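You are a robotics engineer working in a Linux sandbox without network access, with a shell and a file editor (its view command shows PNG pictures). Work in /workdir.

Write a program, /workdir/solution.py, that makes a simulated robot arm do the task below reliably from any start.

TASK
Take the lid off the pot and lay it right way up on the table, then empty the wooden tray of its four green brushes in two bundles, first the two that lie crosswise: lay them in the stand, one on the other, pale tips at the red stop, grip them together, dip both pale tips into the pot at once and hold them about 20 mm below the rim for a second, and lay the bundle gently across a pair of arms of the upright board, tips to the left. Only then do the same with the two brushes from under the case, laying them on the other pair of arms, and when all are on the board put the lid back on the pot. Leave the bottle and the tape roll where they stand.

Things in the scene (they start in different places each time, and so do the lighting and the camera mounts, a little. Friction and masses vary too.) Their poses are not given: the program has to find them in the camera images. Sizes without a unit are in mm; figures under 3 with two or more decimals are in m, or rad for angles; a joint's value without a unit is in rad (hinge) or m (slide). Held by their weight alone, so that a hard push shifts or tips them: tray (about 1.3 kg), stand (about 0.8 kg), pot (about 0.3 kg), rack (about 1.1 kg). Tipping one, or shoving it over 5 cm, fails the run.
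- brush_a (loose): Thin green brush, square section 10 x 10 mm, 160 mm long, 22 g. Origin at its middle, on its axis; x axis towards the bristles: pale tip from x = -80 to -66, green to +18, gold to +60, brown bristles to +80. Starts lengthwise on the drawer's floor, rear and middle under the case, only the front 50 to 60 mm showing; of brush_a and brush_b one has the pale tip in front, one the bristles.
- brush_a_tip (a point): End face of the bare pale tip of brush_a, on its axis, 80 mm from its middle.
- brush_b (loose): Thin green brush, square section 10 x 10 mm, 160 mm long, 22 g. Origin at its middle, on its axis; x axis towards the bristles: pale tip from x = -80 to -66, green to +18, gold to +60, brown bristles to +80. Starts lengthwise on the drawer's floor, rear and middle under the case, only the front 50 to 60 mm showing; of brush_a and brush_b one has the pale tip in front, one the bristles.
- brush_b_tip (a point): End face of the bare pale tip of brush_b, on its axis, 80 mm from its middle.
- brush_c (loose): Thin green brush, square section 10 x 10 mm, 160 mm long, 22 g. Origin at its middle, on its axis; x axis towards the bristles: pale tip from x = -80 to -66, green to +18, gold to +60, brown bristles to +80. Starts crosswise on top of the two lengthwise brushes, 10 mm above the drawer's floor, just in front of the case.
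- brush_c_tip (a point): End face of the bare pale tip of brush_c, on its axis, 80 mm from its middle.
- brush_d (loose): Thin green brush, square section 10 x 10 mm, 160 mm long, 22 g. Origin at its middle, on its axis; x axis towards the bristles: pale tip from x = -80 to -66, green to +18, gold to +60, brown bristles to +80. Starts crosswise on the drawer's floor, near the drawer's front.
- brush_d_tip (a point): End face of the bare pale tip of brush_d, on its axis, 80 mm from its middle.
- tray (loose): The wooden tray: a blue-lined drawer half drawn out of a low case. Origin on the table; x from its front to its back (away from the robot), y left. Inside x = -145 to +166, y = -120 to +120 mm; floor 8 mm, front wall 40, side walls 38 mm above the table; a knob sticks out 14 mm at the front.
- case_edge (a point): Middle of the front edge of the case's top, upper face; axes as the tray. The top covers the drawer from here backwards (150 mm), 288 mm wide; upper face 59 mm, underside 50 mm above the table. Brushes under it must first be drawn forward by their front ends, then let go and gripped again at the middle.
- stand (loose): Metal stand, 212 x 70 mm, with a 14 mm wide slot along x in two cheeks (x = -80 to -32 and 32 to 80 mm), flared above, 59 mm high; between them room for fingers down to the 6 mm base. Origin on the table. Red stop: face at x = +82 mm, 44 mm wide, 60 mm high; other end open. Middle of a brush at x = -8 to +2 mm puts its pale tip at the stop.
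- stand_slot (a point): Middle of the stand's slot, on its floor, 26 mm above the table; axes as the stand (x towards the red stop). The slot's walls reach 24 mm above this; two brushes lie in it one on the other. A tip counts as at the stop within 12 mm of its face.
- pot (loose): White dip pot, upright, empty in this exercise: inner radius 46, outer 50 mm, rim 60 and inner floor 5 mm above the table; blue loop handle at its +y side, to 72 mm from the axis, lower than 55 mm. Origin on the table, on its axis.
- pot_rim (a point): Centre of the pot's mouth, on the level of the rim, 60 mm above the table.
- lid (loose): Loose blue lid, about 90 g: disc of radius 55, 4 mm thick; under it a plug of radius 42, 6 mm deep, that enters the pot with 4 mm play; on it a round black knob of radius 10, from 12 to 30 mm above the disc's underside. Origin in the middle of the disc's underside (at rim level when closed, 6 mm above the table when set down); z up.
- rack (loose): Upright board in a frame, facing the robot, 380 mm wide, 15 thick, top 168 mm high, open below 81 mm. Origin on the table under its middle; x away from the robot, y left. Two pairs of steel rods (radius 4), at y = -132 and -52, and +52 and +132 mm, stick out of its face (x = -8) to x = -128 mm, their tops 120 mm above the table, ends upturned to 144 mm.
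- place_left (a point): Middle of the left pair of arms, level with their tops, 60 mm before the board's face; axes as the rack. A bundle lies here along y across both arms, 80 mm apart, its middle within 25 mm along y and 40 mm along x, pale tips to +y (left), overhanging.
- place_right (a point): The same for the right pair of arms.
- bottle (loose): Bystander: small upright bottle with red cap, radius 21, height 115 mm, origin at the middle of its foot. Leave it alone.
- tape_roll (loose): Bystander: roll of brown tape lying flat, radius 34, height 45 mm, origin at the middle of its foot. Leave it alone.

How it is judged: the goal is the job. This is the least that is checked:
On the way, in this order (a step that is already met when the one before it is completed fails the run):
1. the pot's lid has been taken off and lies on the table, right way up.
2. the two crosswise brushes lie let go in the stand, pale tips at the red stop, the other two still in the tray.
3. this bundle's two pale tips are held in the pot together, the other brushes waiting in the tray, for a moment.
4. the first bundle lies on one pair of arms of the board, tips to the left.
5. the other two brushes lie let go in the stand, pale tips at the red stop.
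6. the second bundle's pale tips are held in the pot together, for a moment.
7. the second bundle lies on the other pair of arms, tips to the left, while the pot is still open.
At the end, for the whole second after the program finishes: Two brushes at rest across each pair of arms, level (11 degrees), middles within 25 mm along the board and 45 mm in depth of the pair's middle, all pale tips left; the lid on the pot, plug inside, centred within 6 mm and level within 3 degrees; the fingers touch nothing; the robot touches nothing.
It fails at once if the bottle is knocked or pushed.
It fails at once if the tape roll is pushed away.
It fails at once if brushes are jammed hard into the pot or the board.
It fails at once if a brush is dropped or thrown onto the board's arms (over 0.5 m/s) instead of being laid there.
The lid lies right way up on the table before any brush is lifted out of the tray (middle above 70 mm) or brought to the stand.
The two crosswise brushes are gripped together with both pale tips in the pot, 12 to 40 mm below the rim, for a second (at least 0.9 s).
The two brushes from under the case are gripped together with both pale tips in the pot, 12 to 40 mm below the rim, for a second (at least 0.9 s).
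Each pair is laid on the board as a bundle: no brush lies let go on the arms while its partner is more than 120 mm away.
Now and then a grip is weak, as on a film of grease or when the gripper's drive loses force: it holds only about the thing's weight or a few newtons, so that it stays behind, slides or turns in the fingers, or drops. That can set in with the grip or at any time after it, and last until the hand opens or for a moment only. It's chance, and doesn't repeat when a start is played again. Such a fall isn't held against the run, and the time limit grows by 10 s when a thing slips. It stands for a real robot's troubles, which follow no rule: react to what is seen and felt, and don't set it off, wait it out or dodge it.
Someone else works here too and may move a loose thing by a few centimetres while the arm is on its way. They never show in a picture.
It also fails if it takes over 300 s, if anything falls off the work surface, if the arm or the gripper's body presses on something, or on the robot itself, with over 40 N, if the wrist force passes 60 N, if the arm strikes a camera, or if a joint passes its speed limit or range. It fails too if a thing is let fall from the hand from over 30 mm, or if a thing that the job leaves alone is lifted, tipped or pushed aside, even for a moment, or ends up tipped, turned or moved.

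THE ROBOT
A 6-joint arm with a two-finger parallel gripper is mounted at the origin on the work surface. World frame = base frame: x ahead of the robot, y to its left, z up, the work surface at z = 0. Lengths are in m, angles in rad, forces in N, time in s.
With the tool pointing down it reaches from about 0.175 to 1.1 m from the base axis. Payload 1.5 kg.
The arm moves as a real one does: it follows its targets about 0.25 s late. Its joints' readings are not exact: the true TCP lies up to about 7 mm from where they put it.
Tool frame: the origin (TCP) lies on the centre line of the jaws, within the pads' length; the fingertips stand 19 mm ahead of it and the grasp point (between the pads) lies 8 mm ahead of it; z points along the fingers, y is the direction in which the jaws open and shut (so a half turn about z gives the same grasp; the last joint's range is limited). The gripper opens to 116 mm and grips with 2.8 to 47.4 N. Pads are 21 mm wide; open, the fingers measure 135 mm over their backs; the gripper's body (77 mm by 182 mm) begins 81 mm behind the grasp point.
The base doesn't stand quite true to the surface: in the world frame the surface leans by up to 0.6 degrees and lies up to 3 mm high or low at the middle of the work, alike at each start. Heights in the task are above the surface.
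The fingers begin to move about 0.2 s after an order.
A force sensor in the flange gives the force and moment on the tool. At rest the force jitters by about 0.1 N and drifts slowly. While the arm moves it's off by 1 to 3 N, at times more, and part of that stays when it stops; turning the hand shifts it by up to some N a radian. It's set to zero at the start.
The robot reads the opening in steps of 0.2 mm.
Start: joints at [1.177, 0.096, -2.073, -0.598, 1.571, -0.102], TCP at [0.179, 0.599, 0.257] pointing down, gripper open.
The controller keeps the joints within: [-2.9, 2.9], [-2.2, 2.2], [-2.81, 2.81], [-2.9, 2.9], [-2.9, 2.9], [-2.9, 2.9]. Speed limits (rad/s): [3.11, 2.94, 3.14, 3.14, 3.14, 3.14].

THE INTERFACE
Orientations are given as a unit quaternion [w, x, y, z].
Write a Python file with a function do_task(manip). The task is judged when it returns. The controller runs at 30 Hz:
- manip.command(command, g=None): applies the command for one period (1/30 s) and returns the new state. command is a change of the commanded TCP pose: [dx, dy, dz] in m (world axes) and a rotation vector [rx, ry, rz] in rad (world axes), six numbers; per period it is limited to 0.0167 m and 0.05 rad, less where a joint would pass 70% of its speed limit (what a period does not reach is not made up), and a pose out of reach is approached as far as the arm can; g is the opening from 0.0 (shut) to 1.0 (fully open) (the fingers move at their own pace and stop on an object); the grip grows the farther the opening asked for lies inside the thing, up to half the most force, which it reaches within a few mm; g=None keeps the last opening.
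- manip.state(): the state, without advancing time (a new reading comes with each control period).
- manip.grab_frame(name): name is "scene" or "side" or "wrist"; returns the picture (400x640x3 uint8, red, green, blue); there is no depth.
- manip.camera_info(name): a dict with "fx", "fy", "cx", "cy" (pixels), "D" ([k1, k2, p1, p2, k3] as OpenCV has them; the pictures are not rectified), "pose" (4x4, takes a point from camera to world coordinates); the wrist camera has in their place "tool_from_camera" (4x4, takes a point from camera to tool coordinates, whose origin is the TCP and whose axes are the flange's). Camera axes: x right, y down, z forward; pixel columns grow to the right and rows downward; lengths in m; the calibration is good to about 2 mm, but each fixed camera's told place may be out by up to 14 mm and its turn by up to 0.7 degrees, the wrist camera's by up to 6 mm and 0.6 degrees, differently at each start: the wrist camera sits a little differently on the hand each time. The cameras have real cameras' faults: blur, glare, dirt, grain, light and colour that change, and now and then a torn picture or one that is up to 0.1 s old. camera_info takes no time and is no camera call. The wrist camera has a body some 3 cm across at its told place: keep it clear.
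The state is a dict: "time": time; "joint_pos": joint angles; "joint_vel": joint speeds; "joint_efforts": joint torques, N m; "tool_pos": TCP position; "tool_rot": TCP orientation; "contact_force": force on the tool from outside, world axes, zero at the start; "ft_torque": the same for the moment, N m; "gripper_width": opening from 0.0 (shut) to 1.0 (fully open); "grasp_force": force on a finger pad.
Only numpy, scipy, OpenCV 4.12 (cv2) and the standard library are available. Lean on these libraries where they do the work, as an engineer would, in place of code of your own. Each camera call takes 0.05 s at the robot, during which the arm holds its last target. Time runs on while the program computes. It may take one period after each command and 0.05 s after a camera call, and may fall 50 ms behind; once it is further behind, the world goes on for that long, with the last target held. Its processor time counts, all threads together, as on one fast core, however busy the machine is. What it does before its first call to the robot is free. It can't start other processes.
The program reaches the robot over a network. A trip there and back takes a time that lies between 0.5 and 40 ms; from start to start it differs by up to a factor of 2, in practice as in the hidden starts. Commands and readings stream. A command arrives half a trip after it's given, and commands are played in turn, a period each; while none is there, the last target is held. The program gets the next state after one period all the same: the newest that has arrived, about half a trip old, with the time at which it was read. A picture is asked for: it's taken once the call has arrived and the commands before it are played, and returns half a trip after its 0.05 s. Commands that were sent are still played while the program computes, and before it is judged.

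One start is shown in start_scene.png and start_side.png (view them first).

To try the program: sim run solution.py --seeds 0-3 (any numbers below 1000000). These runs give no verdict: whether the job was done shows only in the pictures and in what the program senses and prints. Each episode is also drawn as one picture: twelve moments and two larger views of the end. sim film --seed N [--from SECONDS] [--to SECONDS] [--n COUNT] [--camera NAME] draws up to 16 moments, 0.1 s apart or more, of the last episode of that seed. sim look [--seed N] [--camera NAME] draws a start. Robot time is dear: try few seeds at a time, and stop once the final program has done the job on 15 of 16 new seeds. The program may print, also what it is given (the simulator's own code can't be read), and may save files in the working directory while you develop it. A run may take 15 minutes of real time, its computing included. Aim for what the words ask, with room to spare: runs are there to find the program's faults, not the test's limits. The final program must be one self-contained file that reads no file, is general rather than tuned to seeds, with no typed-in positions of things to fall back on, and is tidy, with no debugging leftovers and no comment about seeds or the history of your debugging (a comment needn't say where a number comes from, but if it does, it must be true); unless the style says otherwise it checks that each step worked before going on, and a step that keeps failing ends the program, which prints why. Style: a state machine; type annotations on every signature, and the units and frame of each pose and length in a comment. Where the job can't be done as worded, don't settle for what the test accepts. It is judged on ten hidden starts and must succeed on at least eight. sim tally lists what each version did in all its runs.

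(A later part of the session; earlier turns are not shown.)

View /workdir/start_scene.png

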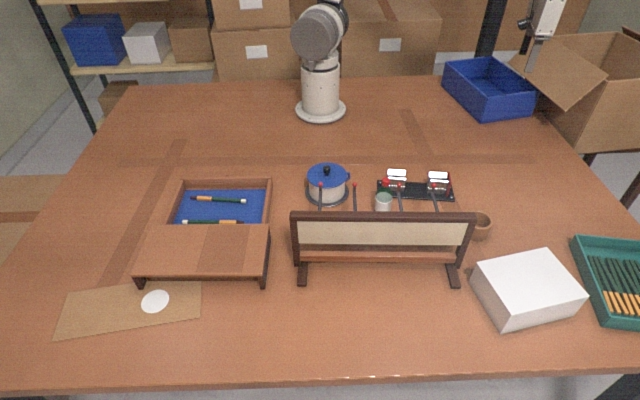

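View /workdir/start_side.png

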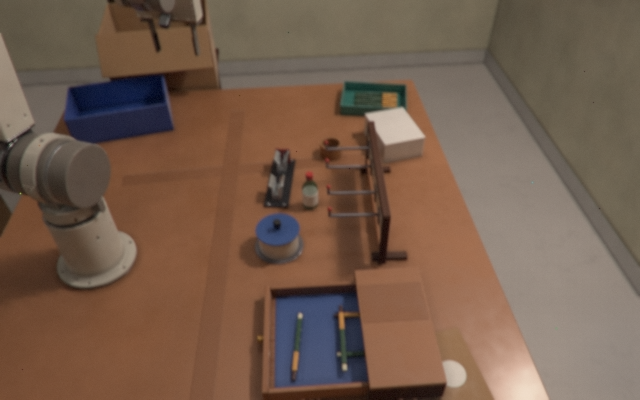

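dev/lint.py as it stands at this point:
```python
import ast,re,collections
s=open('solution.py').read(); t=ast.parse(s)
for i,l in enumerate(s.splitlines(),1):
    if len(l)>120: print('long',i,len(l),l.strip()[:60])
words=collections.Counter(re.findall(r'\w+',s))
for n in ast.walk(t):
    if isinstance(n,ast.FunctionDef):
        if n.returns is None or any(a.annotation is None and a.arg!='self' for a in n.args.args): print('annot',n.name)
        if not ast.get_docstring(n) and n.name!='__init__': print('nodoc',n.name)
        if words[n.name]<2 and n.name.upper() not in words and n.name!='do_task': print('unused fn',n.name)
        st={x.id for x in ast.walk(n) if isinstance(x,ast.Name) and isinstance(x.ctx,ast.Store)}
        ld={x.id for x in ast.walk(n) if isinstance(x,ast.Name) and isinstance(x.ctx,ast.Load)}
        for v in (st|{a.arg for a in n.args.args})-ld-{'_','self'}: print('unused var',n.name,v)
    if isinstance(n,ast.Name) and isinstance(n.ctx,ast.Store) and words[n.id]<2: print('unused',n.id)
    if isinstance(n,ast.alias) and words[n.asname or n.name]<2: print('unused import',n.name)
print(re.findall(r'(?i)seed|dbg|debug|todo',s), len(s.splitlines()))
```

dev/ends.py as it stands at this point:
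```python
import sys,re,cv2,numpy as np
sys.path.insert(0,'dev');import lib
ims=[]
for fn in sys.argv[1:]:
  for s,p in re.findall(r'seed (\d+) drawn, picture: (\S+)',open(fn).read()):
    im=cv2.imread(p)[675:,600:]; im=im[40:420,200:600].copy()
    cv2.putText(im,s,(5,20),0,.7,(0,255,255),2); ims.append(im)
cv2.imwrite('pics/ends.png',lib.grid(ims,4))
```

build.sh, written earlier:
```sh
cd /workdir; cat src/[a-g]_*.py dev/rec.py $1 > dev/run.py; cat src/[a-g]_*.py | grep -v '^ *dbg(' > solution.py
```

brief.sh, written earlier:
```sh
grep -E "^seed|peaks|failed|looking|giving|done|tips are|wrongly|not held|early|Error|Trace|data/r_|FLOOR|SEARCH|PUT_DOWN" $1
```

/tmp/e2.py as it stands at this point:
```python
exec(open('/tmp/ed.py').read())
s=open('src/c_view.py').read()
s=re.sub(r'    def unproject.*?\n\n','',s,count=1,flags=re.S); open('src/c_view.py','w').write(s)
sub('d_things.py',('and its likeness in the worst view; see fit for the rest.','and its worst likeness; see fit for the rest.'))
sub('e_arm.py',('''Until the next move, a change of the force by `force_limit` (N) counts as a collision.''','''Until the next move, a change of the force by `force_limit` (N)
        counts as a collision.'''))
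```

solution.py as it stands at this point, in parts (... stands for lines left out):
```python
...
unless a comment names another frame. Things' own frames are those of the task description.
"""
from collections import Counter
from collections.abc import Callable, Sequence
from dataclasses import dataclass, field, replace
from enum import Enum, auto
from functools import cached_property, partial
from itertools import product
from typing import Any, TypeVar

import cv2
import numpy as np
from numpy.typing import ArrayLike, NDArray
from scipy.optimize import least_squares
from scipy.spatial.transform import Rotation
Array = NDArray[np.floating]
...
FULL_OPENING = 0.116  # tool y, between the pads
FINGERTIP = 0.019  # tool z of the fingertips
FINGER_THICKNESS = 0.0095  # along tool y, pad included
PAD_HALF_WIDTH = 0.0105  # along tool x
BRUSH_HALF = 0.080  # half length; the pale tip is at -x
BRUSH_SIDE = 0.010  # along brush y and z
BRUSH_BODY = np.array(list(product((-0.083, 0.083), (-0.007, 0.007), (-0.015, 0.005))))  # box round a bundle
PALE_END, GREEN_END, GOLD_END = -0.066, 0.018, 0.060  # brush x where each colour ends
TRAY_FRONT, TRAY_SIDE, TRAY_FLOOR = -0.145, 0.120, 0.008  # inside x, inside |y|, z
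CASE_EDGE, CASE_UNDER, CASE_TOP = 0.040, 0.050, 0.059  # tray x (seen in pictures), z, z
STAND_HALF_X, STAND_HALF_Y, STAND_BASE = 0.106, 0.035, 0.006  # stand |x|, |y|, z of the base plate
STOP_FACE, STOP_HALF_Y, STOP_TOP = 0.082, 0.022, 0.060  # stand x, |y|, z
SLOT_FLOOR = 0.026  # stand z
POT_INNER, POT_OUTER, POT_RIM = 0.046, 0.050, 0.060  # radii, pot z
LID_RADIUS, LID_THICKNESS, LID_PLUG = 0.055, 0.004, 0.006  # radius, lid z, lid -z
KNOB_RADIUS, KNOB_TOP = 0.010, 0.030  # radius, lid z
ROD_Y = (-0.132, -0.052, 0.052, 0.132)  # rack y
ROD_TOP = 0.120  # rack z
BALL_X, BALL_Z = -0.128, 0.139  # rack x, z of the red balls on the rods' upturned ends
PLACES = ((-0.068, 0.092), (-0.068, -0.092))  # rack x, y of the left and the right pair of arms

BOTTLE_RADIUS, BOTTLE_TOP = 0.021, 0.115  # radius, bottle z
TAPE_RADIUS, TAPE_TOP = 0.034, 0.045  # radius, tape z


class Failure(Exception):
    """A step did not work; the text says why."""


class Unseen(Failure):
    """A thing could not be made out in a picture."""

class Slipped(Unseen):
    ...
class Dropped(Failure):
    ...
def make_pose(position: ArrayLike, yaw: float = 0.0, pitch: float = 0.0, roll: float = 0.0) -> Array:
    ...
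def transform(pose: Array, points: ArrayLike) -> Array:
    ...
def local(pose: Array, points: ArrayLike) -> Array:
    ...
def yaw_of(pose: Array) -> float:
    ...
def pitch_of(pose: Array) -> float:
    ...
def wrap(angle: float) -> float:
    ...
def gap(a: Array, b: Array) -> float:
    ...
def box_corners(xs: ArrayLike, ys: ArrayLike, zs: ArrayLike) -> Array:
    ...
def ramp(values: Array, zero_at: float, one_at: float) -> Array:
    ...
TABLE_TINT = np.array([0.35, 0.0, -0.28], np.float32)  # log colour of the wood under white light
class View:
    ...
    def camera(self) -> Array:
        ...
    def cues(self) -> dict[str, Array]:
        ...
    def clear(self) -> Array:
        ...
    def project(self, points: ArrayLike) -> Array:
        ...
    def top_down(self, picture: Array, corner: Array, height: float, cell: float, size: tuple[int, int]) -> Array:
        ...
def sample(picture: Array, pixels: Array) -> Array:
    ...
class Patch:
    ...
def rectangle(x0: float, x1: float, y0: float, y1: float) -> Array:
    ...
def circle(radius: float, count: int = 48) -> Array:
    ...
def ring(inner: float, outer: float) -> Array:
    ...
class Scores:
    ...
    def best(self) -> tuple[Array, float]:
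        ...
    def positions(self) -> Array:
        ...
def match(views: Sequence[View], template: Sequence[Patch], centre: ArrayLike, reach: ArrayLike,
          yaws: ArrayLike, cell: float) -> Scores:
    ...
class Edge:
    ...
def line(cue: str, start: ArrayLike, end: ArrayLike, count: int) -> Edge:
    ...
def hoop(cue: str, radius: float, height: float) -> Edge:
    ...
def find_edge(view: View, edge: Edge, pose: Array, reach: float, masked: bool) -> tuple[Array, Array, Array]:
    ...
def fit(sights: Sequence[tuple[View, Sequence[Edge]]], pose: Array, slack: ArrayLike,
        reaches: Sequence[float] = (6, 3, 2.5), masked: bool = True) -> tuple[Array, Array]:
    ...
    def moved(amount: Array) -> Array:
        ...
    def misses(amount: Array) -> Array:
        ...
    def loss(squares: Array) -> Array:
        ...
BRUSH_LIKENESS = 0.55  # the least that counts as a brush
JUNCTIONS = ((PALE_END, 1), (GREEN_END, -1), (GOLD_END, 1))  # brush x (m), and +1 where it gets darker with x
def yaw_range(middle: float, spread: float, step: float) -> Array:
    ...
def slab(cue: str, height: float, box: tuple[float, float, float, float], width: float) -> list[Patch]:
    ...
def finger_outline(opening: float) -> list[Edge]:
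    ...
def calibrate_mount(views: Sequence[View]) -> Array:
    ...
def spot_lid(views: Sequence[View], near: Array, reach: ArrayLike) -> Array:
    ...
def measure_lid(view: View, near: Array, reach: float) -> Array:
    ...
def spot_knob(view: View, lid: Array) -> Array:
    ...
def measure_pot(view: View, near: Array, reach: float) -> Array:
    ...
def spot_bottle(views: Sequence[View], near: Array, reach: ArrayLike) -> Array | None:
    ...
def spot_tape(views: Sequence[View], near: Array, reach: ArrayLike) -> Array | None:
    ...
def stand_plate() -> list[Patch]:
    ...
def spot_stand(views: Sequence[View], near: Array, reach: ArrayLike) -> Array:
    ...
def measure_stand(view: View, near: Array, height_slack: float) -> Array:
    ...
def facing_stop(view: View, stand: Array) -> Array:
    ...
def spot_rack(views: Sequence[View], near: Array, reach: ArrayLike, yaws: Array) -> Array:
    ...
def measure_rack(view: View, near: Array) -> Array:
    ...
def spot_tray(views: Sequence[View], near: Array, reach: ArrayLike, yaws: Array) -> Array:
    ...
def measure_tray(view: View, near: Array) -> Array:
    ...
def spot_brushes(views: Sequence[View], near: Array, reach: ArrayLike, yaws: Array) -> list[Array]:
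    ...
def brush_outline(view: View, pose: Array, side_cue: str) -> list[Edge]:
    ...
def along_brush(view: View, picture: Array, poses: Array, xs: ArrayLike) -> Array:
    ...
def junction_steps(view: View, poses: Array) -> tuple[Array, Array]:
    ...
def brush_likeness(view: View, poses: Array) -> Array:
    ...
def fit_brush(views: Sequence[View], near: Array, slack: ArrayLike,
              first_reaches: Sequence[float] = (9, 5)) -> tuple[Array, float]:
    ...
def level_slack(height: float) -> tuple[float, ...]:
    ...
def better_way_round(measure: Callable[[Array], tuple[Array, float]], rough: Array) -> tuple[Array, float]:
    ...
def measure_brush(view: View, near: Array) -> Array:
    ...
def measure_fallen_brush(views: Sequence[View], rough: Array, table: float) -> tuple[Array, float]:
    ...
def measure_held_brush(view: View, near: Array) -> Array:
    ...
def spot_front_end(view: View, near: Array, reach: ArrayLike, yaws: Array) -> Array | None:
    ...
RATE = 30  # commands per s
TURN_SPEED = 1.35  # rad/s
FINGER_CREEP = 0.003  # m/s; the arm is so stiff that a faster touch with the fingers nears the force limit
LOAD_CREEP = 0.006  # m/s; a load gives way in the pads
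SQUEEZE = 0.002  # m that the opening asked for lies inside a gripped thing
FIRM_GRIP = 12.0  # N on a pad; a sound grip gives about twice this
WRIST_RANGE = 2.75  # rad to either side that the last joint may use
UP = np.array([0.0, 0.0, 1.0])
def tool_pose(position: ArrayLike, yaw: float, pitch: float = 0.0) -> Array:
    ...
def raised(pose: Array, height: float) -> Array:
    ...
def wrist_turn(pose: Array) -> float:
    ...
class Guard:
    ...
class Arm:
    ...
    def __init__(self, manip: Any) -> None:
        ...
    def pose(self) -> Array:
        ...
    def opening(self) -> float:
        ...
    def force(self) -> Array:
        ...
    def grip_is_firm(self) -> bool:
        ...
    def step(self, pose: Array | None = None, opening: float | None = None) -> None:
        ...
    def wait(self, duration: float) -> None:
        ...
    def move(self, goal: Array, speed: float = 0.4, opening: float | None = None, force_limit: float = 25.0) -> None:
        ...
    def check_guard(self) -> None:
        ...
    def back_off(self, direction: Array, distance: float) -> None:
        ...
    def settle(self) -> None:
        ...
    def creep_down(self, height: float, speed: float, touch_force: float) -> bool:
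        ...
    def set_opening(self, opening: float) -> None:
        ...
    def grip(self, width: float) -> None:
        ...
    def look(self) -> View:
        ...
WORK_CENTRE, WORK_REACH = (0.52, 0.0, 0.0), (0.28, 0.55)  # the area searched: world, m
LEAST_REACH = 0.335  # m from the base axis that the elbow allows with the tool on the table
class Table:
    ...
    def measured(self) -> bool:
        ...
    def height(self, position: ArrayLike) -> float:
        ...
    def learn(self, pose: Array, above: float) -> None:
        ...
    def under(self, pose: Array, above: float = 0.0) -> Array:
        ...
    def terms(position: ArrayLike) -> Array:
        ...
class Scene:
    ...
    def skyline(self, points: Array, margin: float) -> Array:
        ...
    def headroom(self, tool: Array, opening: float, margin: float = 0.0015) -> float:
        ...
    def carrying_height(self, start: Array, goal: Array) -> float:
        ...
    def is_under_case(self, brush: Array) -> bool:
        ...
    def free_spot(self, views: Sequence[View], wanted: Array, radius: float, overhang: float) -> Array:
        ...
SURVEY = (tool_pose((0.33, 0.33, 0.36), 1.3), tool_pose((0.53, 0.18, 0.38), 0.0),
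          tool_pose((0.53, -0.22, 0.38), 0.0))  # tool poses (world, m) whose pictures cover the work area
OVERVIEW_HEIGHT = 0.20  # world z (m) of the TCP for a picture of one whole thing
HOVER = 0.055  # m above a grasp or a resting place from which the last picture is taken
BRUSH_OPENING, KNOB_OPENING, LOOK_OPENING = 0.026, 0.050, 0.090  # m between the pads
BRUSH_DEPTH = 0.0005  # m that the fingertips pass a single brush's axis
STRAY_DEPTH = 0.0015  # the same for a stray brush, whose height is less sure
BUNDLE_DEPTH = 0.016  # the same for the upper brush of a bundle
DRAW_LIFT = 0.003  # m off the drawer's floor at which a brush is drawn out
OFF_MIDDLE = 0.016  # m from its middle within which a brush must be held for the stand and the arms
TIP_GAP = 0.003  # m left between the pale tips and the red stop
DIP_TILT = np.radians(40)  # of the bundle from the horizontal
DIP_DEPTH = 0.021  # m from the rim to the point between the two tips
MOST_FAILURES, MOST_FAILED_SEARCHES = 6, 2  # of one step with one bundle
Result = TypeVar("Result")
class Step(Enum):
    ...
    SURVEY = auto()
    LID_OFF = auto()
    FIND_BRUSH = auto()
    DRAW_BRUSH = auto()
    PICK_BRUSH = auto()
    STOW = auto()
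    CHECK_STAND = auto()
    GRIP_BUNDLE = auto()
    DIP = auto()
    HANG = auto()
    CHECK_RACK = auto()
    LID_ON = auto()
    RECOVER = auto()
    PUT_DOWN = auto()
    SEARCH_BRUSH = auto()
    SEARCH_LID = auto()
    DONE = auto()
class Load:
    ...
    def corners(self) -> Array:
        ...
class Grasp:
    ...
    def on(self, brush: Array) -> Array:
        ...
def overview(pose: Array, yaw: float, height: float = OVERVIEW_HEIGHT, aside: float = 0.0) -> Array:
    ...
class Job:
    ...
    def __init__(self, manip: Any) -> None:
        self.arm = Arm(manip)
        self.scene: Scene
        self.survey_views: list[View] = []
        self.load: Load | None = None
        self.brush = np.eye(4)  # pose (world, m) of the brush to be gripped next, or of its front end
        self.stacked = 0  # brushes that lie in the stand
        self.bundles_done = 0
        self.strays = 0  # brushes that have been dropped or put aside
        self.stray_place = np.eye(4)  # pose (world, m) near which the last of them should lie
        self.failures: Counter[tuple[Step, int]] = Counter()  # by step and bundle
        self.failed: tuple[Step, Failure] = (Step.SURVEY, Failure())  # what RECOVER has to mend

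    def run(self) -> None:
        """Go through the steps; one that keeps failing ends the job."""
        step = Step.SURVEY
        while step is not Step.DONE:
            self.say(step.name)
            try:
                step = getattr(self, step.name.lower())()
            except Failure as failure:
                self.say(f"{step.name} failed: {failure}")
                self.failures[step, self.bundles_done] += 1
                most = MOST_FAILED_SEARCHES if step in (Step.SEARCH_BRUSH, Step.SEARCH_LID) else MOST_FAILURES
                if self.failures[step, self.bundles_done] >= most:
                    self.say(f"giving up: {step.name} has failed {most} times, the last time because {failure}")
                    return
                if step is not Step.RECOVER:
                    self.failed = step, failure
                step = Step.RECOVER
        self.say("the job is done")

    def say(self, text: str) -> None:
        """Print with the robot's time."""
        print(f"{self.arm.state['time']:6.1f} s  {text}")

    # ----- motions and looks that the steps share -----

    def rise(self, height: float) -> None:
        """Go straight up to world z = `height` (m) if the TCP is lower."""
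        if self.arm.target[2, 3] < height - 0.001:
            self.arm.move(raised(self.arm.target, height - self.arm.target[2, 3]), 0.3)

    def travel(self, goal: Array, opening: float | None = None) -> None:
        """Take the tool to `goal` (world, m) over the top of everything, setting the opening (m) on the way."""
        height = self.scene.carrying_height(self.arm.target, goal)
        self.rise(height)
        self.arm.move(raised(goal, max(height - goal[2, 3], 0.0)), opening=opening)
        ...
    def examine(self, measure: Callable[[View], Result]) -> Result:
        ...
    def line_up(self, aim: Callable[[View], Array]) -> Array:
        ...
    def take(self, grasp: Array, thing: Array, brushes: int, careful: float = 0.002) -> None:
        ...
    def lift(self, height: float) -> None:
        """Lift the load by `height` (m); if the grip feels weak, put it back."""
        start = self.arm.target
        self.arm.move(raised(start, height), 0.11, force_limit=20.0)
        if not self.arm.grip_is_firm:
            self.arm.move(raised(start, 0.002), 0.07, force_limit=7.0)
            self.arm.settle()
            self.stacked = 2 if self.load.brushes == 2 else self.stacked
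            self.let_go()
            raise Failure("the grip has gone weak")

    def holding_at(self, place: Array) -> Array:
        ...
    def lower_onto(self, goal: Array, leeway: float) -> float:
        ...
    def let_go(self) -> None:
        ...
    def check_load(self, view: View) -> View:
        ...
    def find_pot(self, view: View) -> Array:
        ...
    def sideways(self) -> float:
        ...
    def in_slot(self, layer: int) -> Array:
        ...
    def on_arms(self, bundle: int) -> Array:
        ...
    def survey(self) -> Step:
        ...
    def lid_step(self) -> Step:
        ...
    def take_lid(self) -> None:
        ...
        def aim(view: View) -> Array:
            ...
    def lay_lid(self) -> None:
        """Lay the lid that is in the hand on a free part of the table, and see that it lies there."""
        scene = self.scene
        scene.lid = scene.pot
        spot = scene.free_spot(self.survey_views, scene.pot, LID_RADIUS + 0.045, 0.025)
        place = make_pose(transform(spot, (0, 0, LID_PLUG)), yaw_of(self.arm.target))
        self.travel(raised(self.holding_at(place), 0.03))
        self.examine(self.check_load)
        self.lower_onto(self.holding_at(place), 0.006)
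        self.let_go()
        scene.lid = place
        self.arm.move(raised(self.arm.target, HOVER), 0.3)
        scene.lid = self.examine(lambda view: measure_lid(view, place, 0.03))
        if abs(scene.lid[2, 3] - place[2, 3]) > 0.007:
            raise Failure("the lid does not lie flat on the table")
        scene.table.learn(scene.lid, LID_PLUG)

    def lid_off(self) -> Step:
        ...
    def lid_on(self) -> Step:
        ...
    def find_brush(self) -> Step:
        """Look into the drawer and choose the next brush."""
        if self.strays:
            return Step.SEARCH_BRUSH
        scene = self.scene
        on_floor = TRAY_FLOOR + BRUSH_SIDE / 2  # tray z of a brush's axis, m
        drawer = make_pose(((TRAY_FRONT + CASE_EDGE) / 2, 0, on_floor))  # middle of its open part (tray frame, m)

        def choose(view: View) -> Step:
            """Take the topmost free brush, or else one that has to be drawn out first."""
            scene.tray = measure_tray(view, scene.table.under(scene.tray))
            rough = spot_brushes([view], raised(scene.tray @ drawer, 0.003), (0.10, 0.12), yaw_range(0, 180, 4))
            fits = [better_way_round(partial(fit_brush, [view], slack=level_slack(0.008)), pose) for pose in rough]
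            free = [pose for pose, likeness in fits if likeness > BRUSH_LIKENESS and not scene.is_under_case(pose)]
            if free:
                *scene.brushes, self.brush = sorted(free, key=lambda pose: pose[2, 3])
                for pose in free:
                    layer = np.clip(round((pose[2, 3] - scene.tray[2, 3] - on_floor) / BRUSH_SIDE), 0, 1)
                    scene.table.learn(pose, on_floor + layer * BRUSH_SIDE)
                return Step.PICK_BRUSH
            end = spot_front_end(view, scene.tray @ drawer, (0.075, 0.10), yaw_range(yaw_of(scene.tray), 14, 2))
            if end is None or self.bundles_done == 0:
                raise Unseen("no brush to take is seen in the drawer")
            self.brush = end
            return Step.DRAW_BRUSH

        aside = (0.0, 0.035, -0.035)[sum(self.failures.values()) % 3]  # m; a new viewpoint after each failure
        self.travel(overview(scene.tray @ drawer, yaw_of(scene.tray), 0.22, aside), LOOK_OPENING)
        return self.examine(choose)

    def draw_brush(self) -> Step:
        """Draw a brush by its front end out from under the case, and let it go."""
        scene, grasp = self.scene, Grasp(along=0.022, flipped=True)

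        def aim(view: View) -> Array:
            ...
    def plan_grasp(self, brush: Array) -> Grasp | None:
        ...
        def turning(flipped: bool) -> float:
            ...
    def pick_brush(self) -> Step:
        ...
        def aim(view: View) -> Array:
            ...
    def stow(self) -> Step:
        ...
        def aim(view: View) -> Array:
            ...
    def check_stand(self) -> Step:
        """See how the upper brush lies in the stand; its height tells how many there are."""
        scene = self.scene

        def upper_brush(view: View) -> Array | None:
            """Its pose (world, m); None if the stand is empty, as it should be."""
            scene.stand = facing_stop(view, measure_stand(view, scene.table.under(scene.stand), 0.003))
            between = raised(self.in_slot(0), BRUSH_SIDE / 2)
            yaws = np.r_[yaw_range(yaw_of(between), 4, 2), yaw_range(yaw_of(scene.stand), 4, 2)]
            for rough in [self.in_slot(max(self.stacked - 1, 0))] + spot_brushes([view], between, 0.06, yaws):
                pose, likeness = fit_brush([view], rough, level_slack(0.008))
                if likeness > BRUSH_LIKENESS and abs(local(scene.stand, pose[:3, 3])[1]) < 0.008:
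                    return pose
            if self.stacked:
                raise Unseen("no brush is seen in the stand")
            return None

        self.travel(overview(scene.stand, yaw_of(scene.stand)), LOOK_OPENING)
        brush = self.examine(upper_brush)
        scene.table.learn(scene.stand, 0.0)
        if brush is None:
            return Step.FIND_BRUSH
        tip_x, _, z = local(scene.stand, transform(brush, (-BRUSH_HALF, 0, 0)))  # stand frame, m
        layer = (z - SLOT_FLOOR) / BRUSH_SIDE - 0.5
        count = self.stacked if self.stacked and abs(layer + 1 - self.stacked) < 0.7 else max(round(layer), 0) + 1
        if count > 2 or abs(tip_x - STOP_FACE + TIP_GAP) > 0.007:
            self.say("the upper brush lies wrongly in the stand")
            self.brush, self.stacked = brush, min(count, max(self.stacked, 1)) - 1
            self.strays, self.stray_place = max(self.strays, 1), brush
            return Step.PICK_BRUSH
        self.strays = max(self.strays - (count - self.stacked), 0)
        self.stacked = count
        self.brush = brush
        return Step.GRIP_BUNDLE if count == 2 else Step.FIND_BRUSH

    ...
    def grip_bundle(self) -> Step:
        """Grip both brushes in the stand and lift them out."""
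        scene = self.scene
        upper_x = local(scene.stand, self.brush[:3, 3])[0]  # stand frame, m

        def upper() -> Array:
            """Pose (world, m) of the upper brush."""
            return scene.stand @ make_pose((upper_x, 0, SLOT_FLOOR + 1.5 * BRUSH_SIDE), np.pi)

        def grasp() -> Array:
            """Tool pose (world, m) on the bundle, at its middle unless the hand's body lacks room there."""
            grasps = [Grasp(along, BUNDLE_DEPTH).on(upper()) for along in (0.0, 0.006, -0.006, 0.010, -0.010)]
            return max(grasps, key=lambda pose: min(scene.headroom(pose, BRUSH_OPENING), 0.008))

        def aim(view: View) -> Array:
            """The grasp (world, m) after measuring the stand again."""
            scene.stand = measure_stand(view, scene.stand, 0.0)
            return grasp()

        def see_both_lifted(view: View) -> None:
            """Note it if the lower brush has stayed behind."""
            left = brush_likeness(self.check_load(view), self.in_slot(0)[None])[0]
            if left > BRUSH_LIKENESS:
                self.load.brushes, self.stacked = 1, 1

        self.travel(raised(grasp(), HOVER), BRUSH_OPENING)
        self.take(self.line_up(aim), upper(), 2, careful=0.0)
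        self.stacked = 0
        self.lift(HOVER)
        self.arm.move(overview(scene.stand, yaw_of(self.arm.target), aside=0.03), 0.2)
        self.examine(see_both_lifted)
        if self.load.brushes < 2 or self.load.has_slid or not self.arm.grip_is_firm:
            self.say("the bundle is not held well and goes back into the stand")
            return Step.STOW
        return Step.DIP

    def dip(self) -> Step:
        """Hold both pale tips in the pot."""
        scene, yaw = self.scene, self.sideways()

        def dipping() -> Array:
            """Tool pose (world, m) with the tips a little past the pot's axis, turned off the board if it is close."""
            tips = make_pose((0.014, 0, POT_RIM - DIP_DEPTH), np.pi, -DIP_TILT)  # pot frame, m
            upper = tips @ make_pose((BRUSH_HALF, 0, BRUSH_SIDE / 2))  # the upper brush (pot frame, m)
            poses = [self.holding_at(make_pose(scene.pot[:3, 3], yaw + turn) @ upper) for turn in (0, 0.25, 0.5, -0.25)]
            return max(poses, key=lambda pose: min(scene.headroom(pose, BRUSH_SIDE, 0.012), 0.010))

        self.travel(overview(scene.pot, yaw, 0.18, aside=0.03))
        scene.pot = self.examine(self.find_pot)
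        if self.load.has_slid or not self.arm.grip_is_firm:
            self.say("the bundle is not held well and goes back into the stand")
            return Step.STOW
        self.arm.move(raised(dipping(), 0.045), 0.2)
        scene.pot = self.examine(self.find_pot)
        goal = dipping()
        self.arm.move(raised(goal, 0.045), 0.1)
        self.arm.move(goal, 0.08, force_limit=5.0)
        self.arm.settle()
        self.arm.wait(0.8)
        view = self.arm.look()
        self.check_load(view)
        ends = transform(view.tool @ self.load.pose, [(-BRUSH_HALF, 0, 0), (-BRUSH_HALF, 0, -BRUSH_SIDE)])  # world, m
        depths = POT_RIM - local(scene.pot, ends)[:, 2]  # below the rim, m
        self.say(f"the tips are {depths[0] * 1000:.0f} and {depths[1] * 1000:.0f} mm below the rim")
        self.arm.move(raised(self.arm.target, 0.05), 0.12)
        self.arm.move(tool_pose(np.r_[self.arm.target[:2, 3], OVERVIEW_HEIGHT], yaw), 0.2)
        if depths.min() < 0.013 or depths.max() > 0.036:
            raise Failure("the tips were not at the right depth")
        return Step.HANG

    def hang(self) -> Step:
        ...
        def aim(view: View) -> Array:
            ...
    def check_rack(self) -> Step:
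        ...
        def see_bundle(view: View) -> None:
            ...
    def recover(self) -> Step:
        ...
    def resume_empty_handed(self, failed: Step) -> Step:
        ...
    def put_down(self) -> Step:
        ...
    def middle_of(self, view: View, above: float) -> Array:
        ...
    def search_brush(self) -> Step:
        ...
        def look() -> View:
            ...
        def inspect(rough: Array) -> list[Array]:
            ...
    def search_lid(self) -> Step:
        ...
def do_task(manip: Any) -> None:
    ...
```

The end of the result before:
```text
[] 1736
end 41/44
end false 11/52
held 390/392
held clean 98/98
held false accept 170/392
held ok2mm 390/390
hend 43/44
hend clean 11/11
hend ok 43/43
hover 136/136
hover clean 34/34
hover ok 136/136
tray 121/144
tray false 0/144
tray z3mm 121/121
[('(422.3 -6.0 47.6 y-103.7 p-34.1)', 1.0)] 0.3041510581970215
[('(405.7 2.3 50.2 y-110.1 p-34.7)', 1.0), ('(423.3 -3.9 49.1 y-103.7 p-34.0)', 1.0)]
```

```bash
cd /workdir && cat > /tmp/e7.py <<'E'
exec(open('/tmp/ed.py').read())
s=open('src/g_job.py').read()
i=s.index('    def run(self)'); j=s.index('    def say(')
s=s[:i]+'''    def run(self) -> None:
        """Go through the steps; one that keeps failing ends the job."""
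        step = Step.SURVEY
        try:
            while step is not Step.DONE:
                step = self.attempt(step)
            self.say("the job is done")
        except GivingUp as reason:
            self.say(f"giving up: {reason}")

    def attempt(self, step: Step) -> Step:
        """Do one step and return the next."""
        self.say(step.name)
        try:
            return getattr(self, step.name.lower())()
        except Failure as failure:
            self.count_failure(step, str(failure))
            if step is not Step.RECOVER:
                self.failed = step, failure
            return Step.RECOVER

    def count_failure(self, step: Step, why: str) -> None:
        """Print why a step failed, and give up if it has done so too often."""
        self.say(f"{step.name} failed: {why}")
        self.failures[step, self.bundles_done] += 1
        most = MOST_FAILED_SEARCHES if step in (Step.SEARCH_BRUSH, Step.SEARCH_LID) else MOST_FAILURES
        if self.failures[step, self.bundles_done] >= most:
            raise GivingUp(f"{step.name} has failed {most} times, the last time because {why}")

'''+s[j:]
open('src/g_job.py','w').write(s)
sub('b_geom.py',('''class Failure(Exception):''','''class GivingUp(Exception):
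    """A step keeps failing; the text says why."""


class Failure(Exception):'''))
sub('a_head.py',('from itertools import product','from itertools import cycle, product'))
sub('g_job.py',
('''        aside = (0.0, 0.035, -0.035)[sum(self.failures.values()) % 3]  # m; a new viewpoint after each failure
        self.travel(overview(scene.tray @ drawer, yaw_of(scene.tray), 0.22, aside), LOOK_OPENING)
        return self.examine(choose)
''','''        self.travel(overview(scene.tray @ drawer, yaw_of(scene.tray), 0.22, next(self.viewpoints)), LOOK_OPENING)
        has_drawn, self.has_drawn = self.has_drawn, False
        step = self.examine(choose)
        if has_drawn and step is Step.DRAW_BRUSH:
            self.count_failure(step, "no brush is seen to have come out from under the case")
        return step
'''),
('''        self.let_go()
        return Step.FIND_BRUSH
''','''        self.let_go()
        self.has_drawn = True
        return Step.FIND_BRUSH
'''),
('''        self.stacked = 0  # brushes that lie in the stand
''','''        self.viewpoints = cycle((0.0, 0.03, -0.03))  # tool y (m) of looks into the drawer, to see round lens dirt
        self.has_drawn = False  # a brush should just have come out from under the case
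        self.stacked = 0  # brushes that lie in the stand
'''),
('''            self.say("the upper brush lies wrongly in the stand")''','''            self.count_failure(Step.STOW, "the upper brush lies wrongly in the stand")'''),
('''            self.say("the bundle is not held well and goes back into the stand")
            return Step.STOW
        return Step.DIP''','''            self.count_failure(Step.GRIP_BUNDLE, "the bundle is not held well")
            return Step.STOW
        return Step.DIP'''),
('''            self.say("the bundle is not held well and goes back into the stand")''','''            self.count_failure(Step.DIP, "the bundle is not held well")'''),
)
E
python3 /tmp/e7.py; sh dev/build.sh; python3 dev/lint.py; md5sum solution.py; sim run solution.py --seeds 200-203 > w1.txt; sh dev/brief.sh w1.txt | cut -c1-200; python3 dev/ends.py w1.txt
```

View /workdir/pics/ends.png

```text
[] 1756
95b835d32631494a06f21eb7d7684d43  solution.py
seed 200: ran (129.73 s, 2.02 s of it while the program computed)
  peaks (forces smoothed over 0.04 s; joint_speed as a share of its limit): {'wrist_N': 11.21, 'joint_speed': 0.45}
      73.5 s  the tips are 16 and 24 mm below the rim
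      87.5 s  looking again: the brush's front end is not where it was
      88.8 s  looking again: the brush's front end is not where it was
      90.2 s  DRAW_BRUSH failed: the brush's front end is not where it was
      95.0 s  looking again: the brush's front end is not where it was
      96.4 s  looking again: the brush's front end is not where it was
      97.8 s  DRAW_BRUSH failed: the brush's front end is not where it was
     102.6 s  looking again: the brush's front end is not where it was
     104.0 s  looking again: the brush's front end is not where it was
     105.4 s  DRAW_BRUSH failed: the brush's front end is not where it was
     110.1 s  looking again: the brush's front end is not where it was
     111.5 s  looking again: the brush's front end is not where it was
     112.8 s  DRAW_BRUSH failed: the brush's front end is not where it was
     117.8 s  looking again: the brush's front end is not where it was
     119.1 s  looking again: the brush's front end is not where it was
     120.5 s  DRAW_BRUSH failed: the brush's front end is not where it was
     125.6 s  looking again: the brush's front end is not where it was
     127.0 s  looking again: the brush's front end is not where it was
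     128.4 s  DRAW_BRUSH failed: the brush's front end is not where it was
     128.4 s  giving up: DRAW_BRUSH has failed 6 times, the last time because the brush's front end is not where it was
seed 201: ran (185.66 s, 1.72 s of it while the program computed)
  peaks (forces smoothed over 0.04 s; joint_speed as a share of its limit): {'wrist_N': 9.77, 'joint_speed': 0.59}
      75.6 s  the tips are 16 and 24 mm below the rim
     157.9 s  the tips are 16 and 24 mm below the rim
     184.3 s  the job is done
seed 202: ran (205.02 s, 2.03 s of it while the program computed)
  peaks (forces smoothed over 0.04 s; joint_speed as a share of its limit): {'wrist_N': 10.02, 'joint_speed': 0.57}
      13.2 s  LID_OFF failed: the grip is only 2.7 N
      14.4 s  SEARCH_LID
      43.6 s  PICK_BRUSH failed: the grip has gone weak
      95.2 s  the tips are 16 and 24 mm below the rim
     176.3 s  the tips are 16 and 24 mm below the rim
     203.7 s  the job is done
seed 203: ran (62.18 s, 0.93 s of it while the program computed)
  peaks (forces smoothed over 0.04 s; joint_speed as a share of its limit): {'wrist_N': 17.8, 'joint_speed': 0.46}; upsets: ['stand was moved 23 mm at 15.3 s']
      40.3 s  STOW failed: the hand has run into something
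      44.4 s  STOW failed: the hand has run into something
      48.5 s  STOW failed: the hand has run into something
      52.6 s  STOW failed: the hand has run into something
      56.7 s  STOW failed: the hand has run into something
      60.8 s  STOW failed: the hand has run into something
      60.8 s  giving up: STOW has failed 6 times, the last time because the hand has run into something
seed 200 drawn, picture: /workdir/pics/film_44_200.png
seed 201 drawn, picture: /workdir/pics/film_44_201.png
seed 202 drawn, picture: /workdir/pics/film_44_202.png
seed 203 drawn, picture: /workdir/pics/film_44_203.png
```

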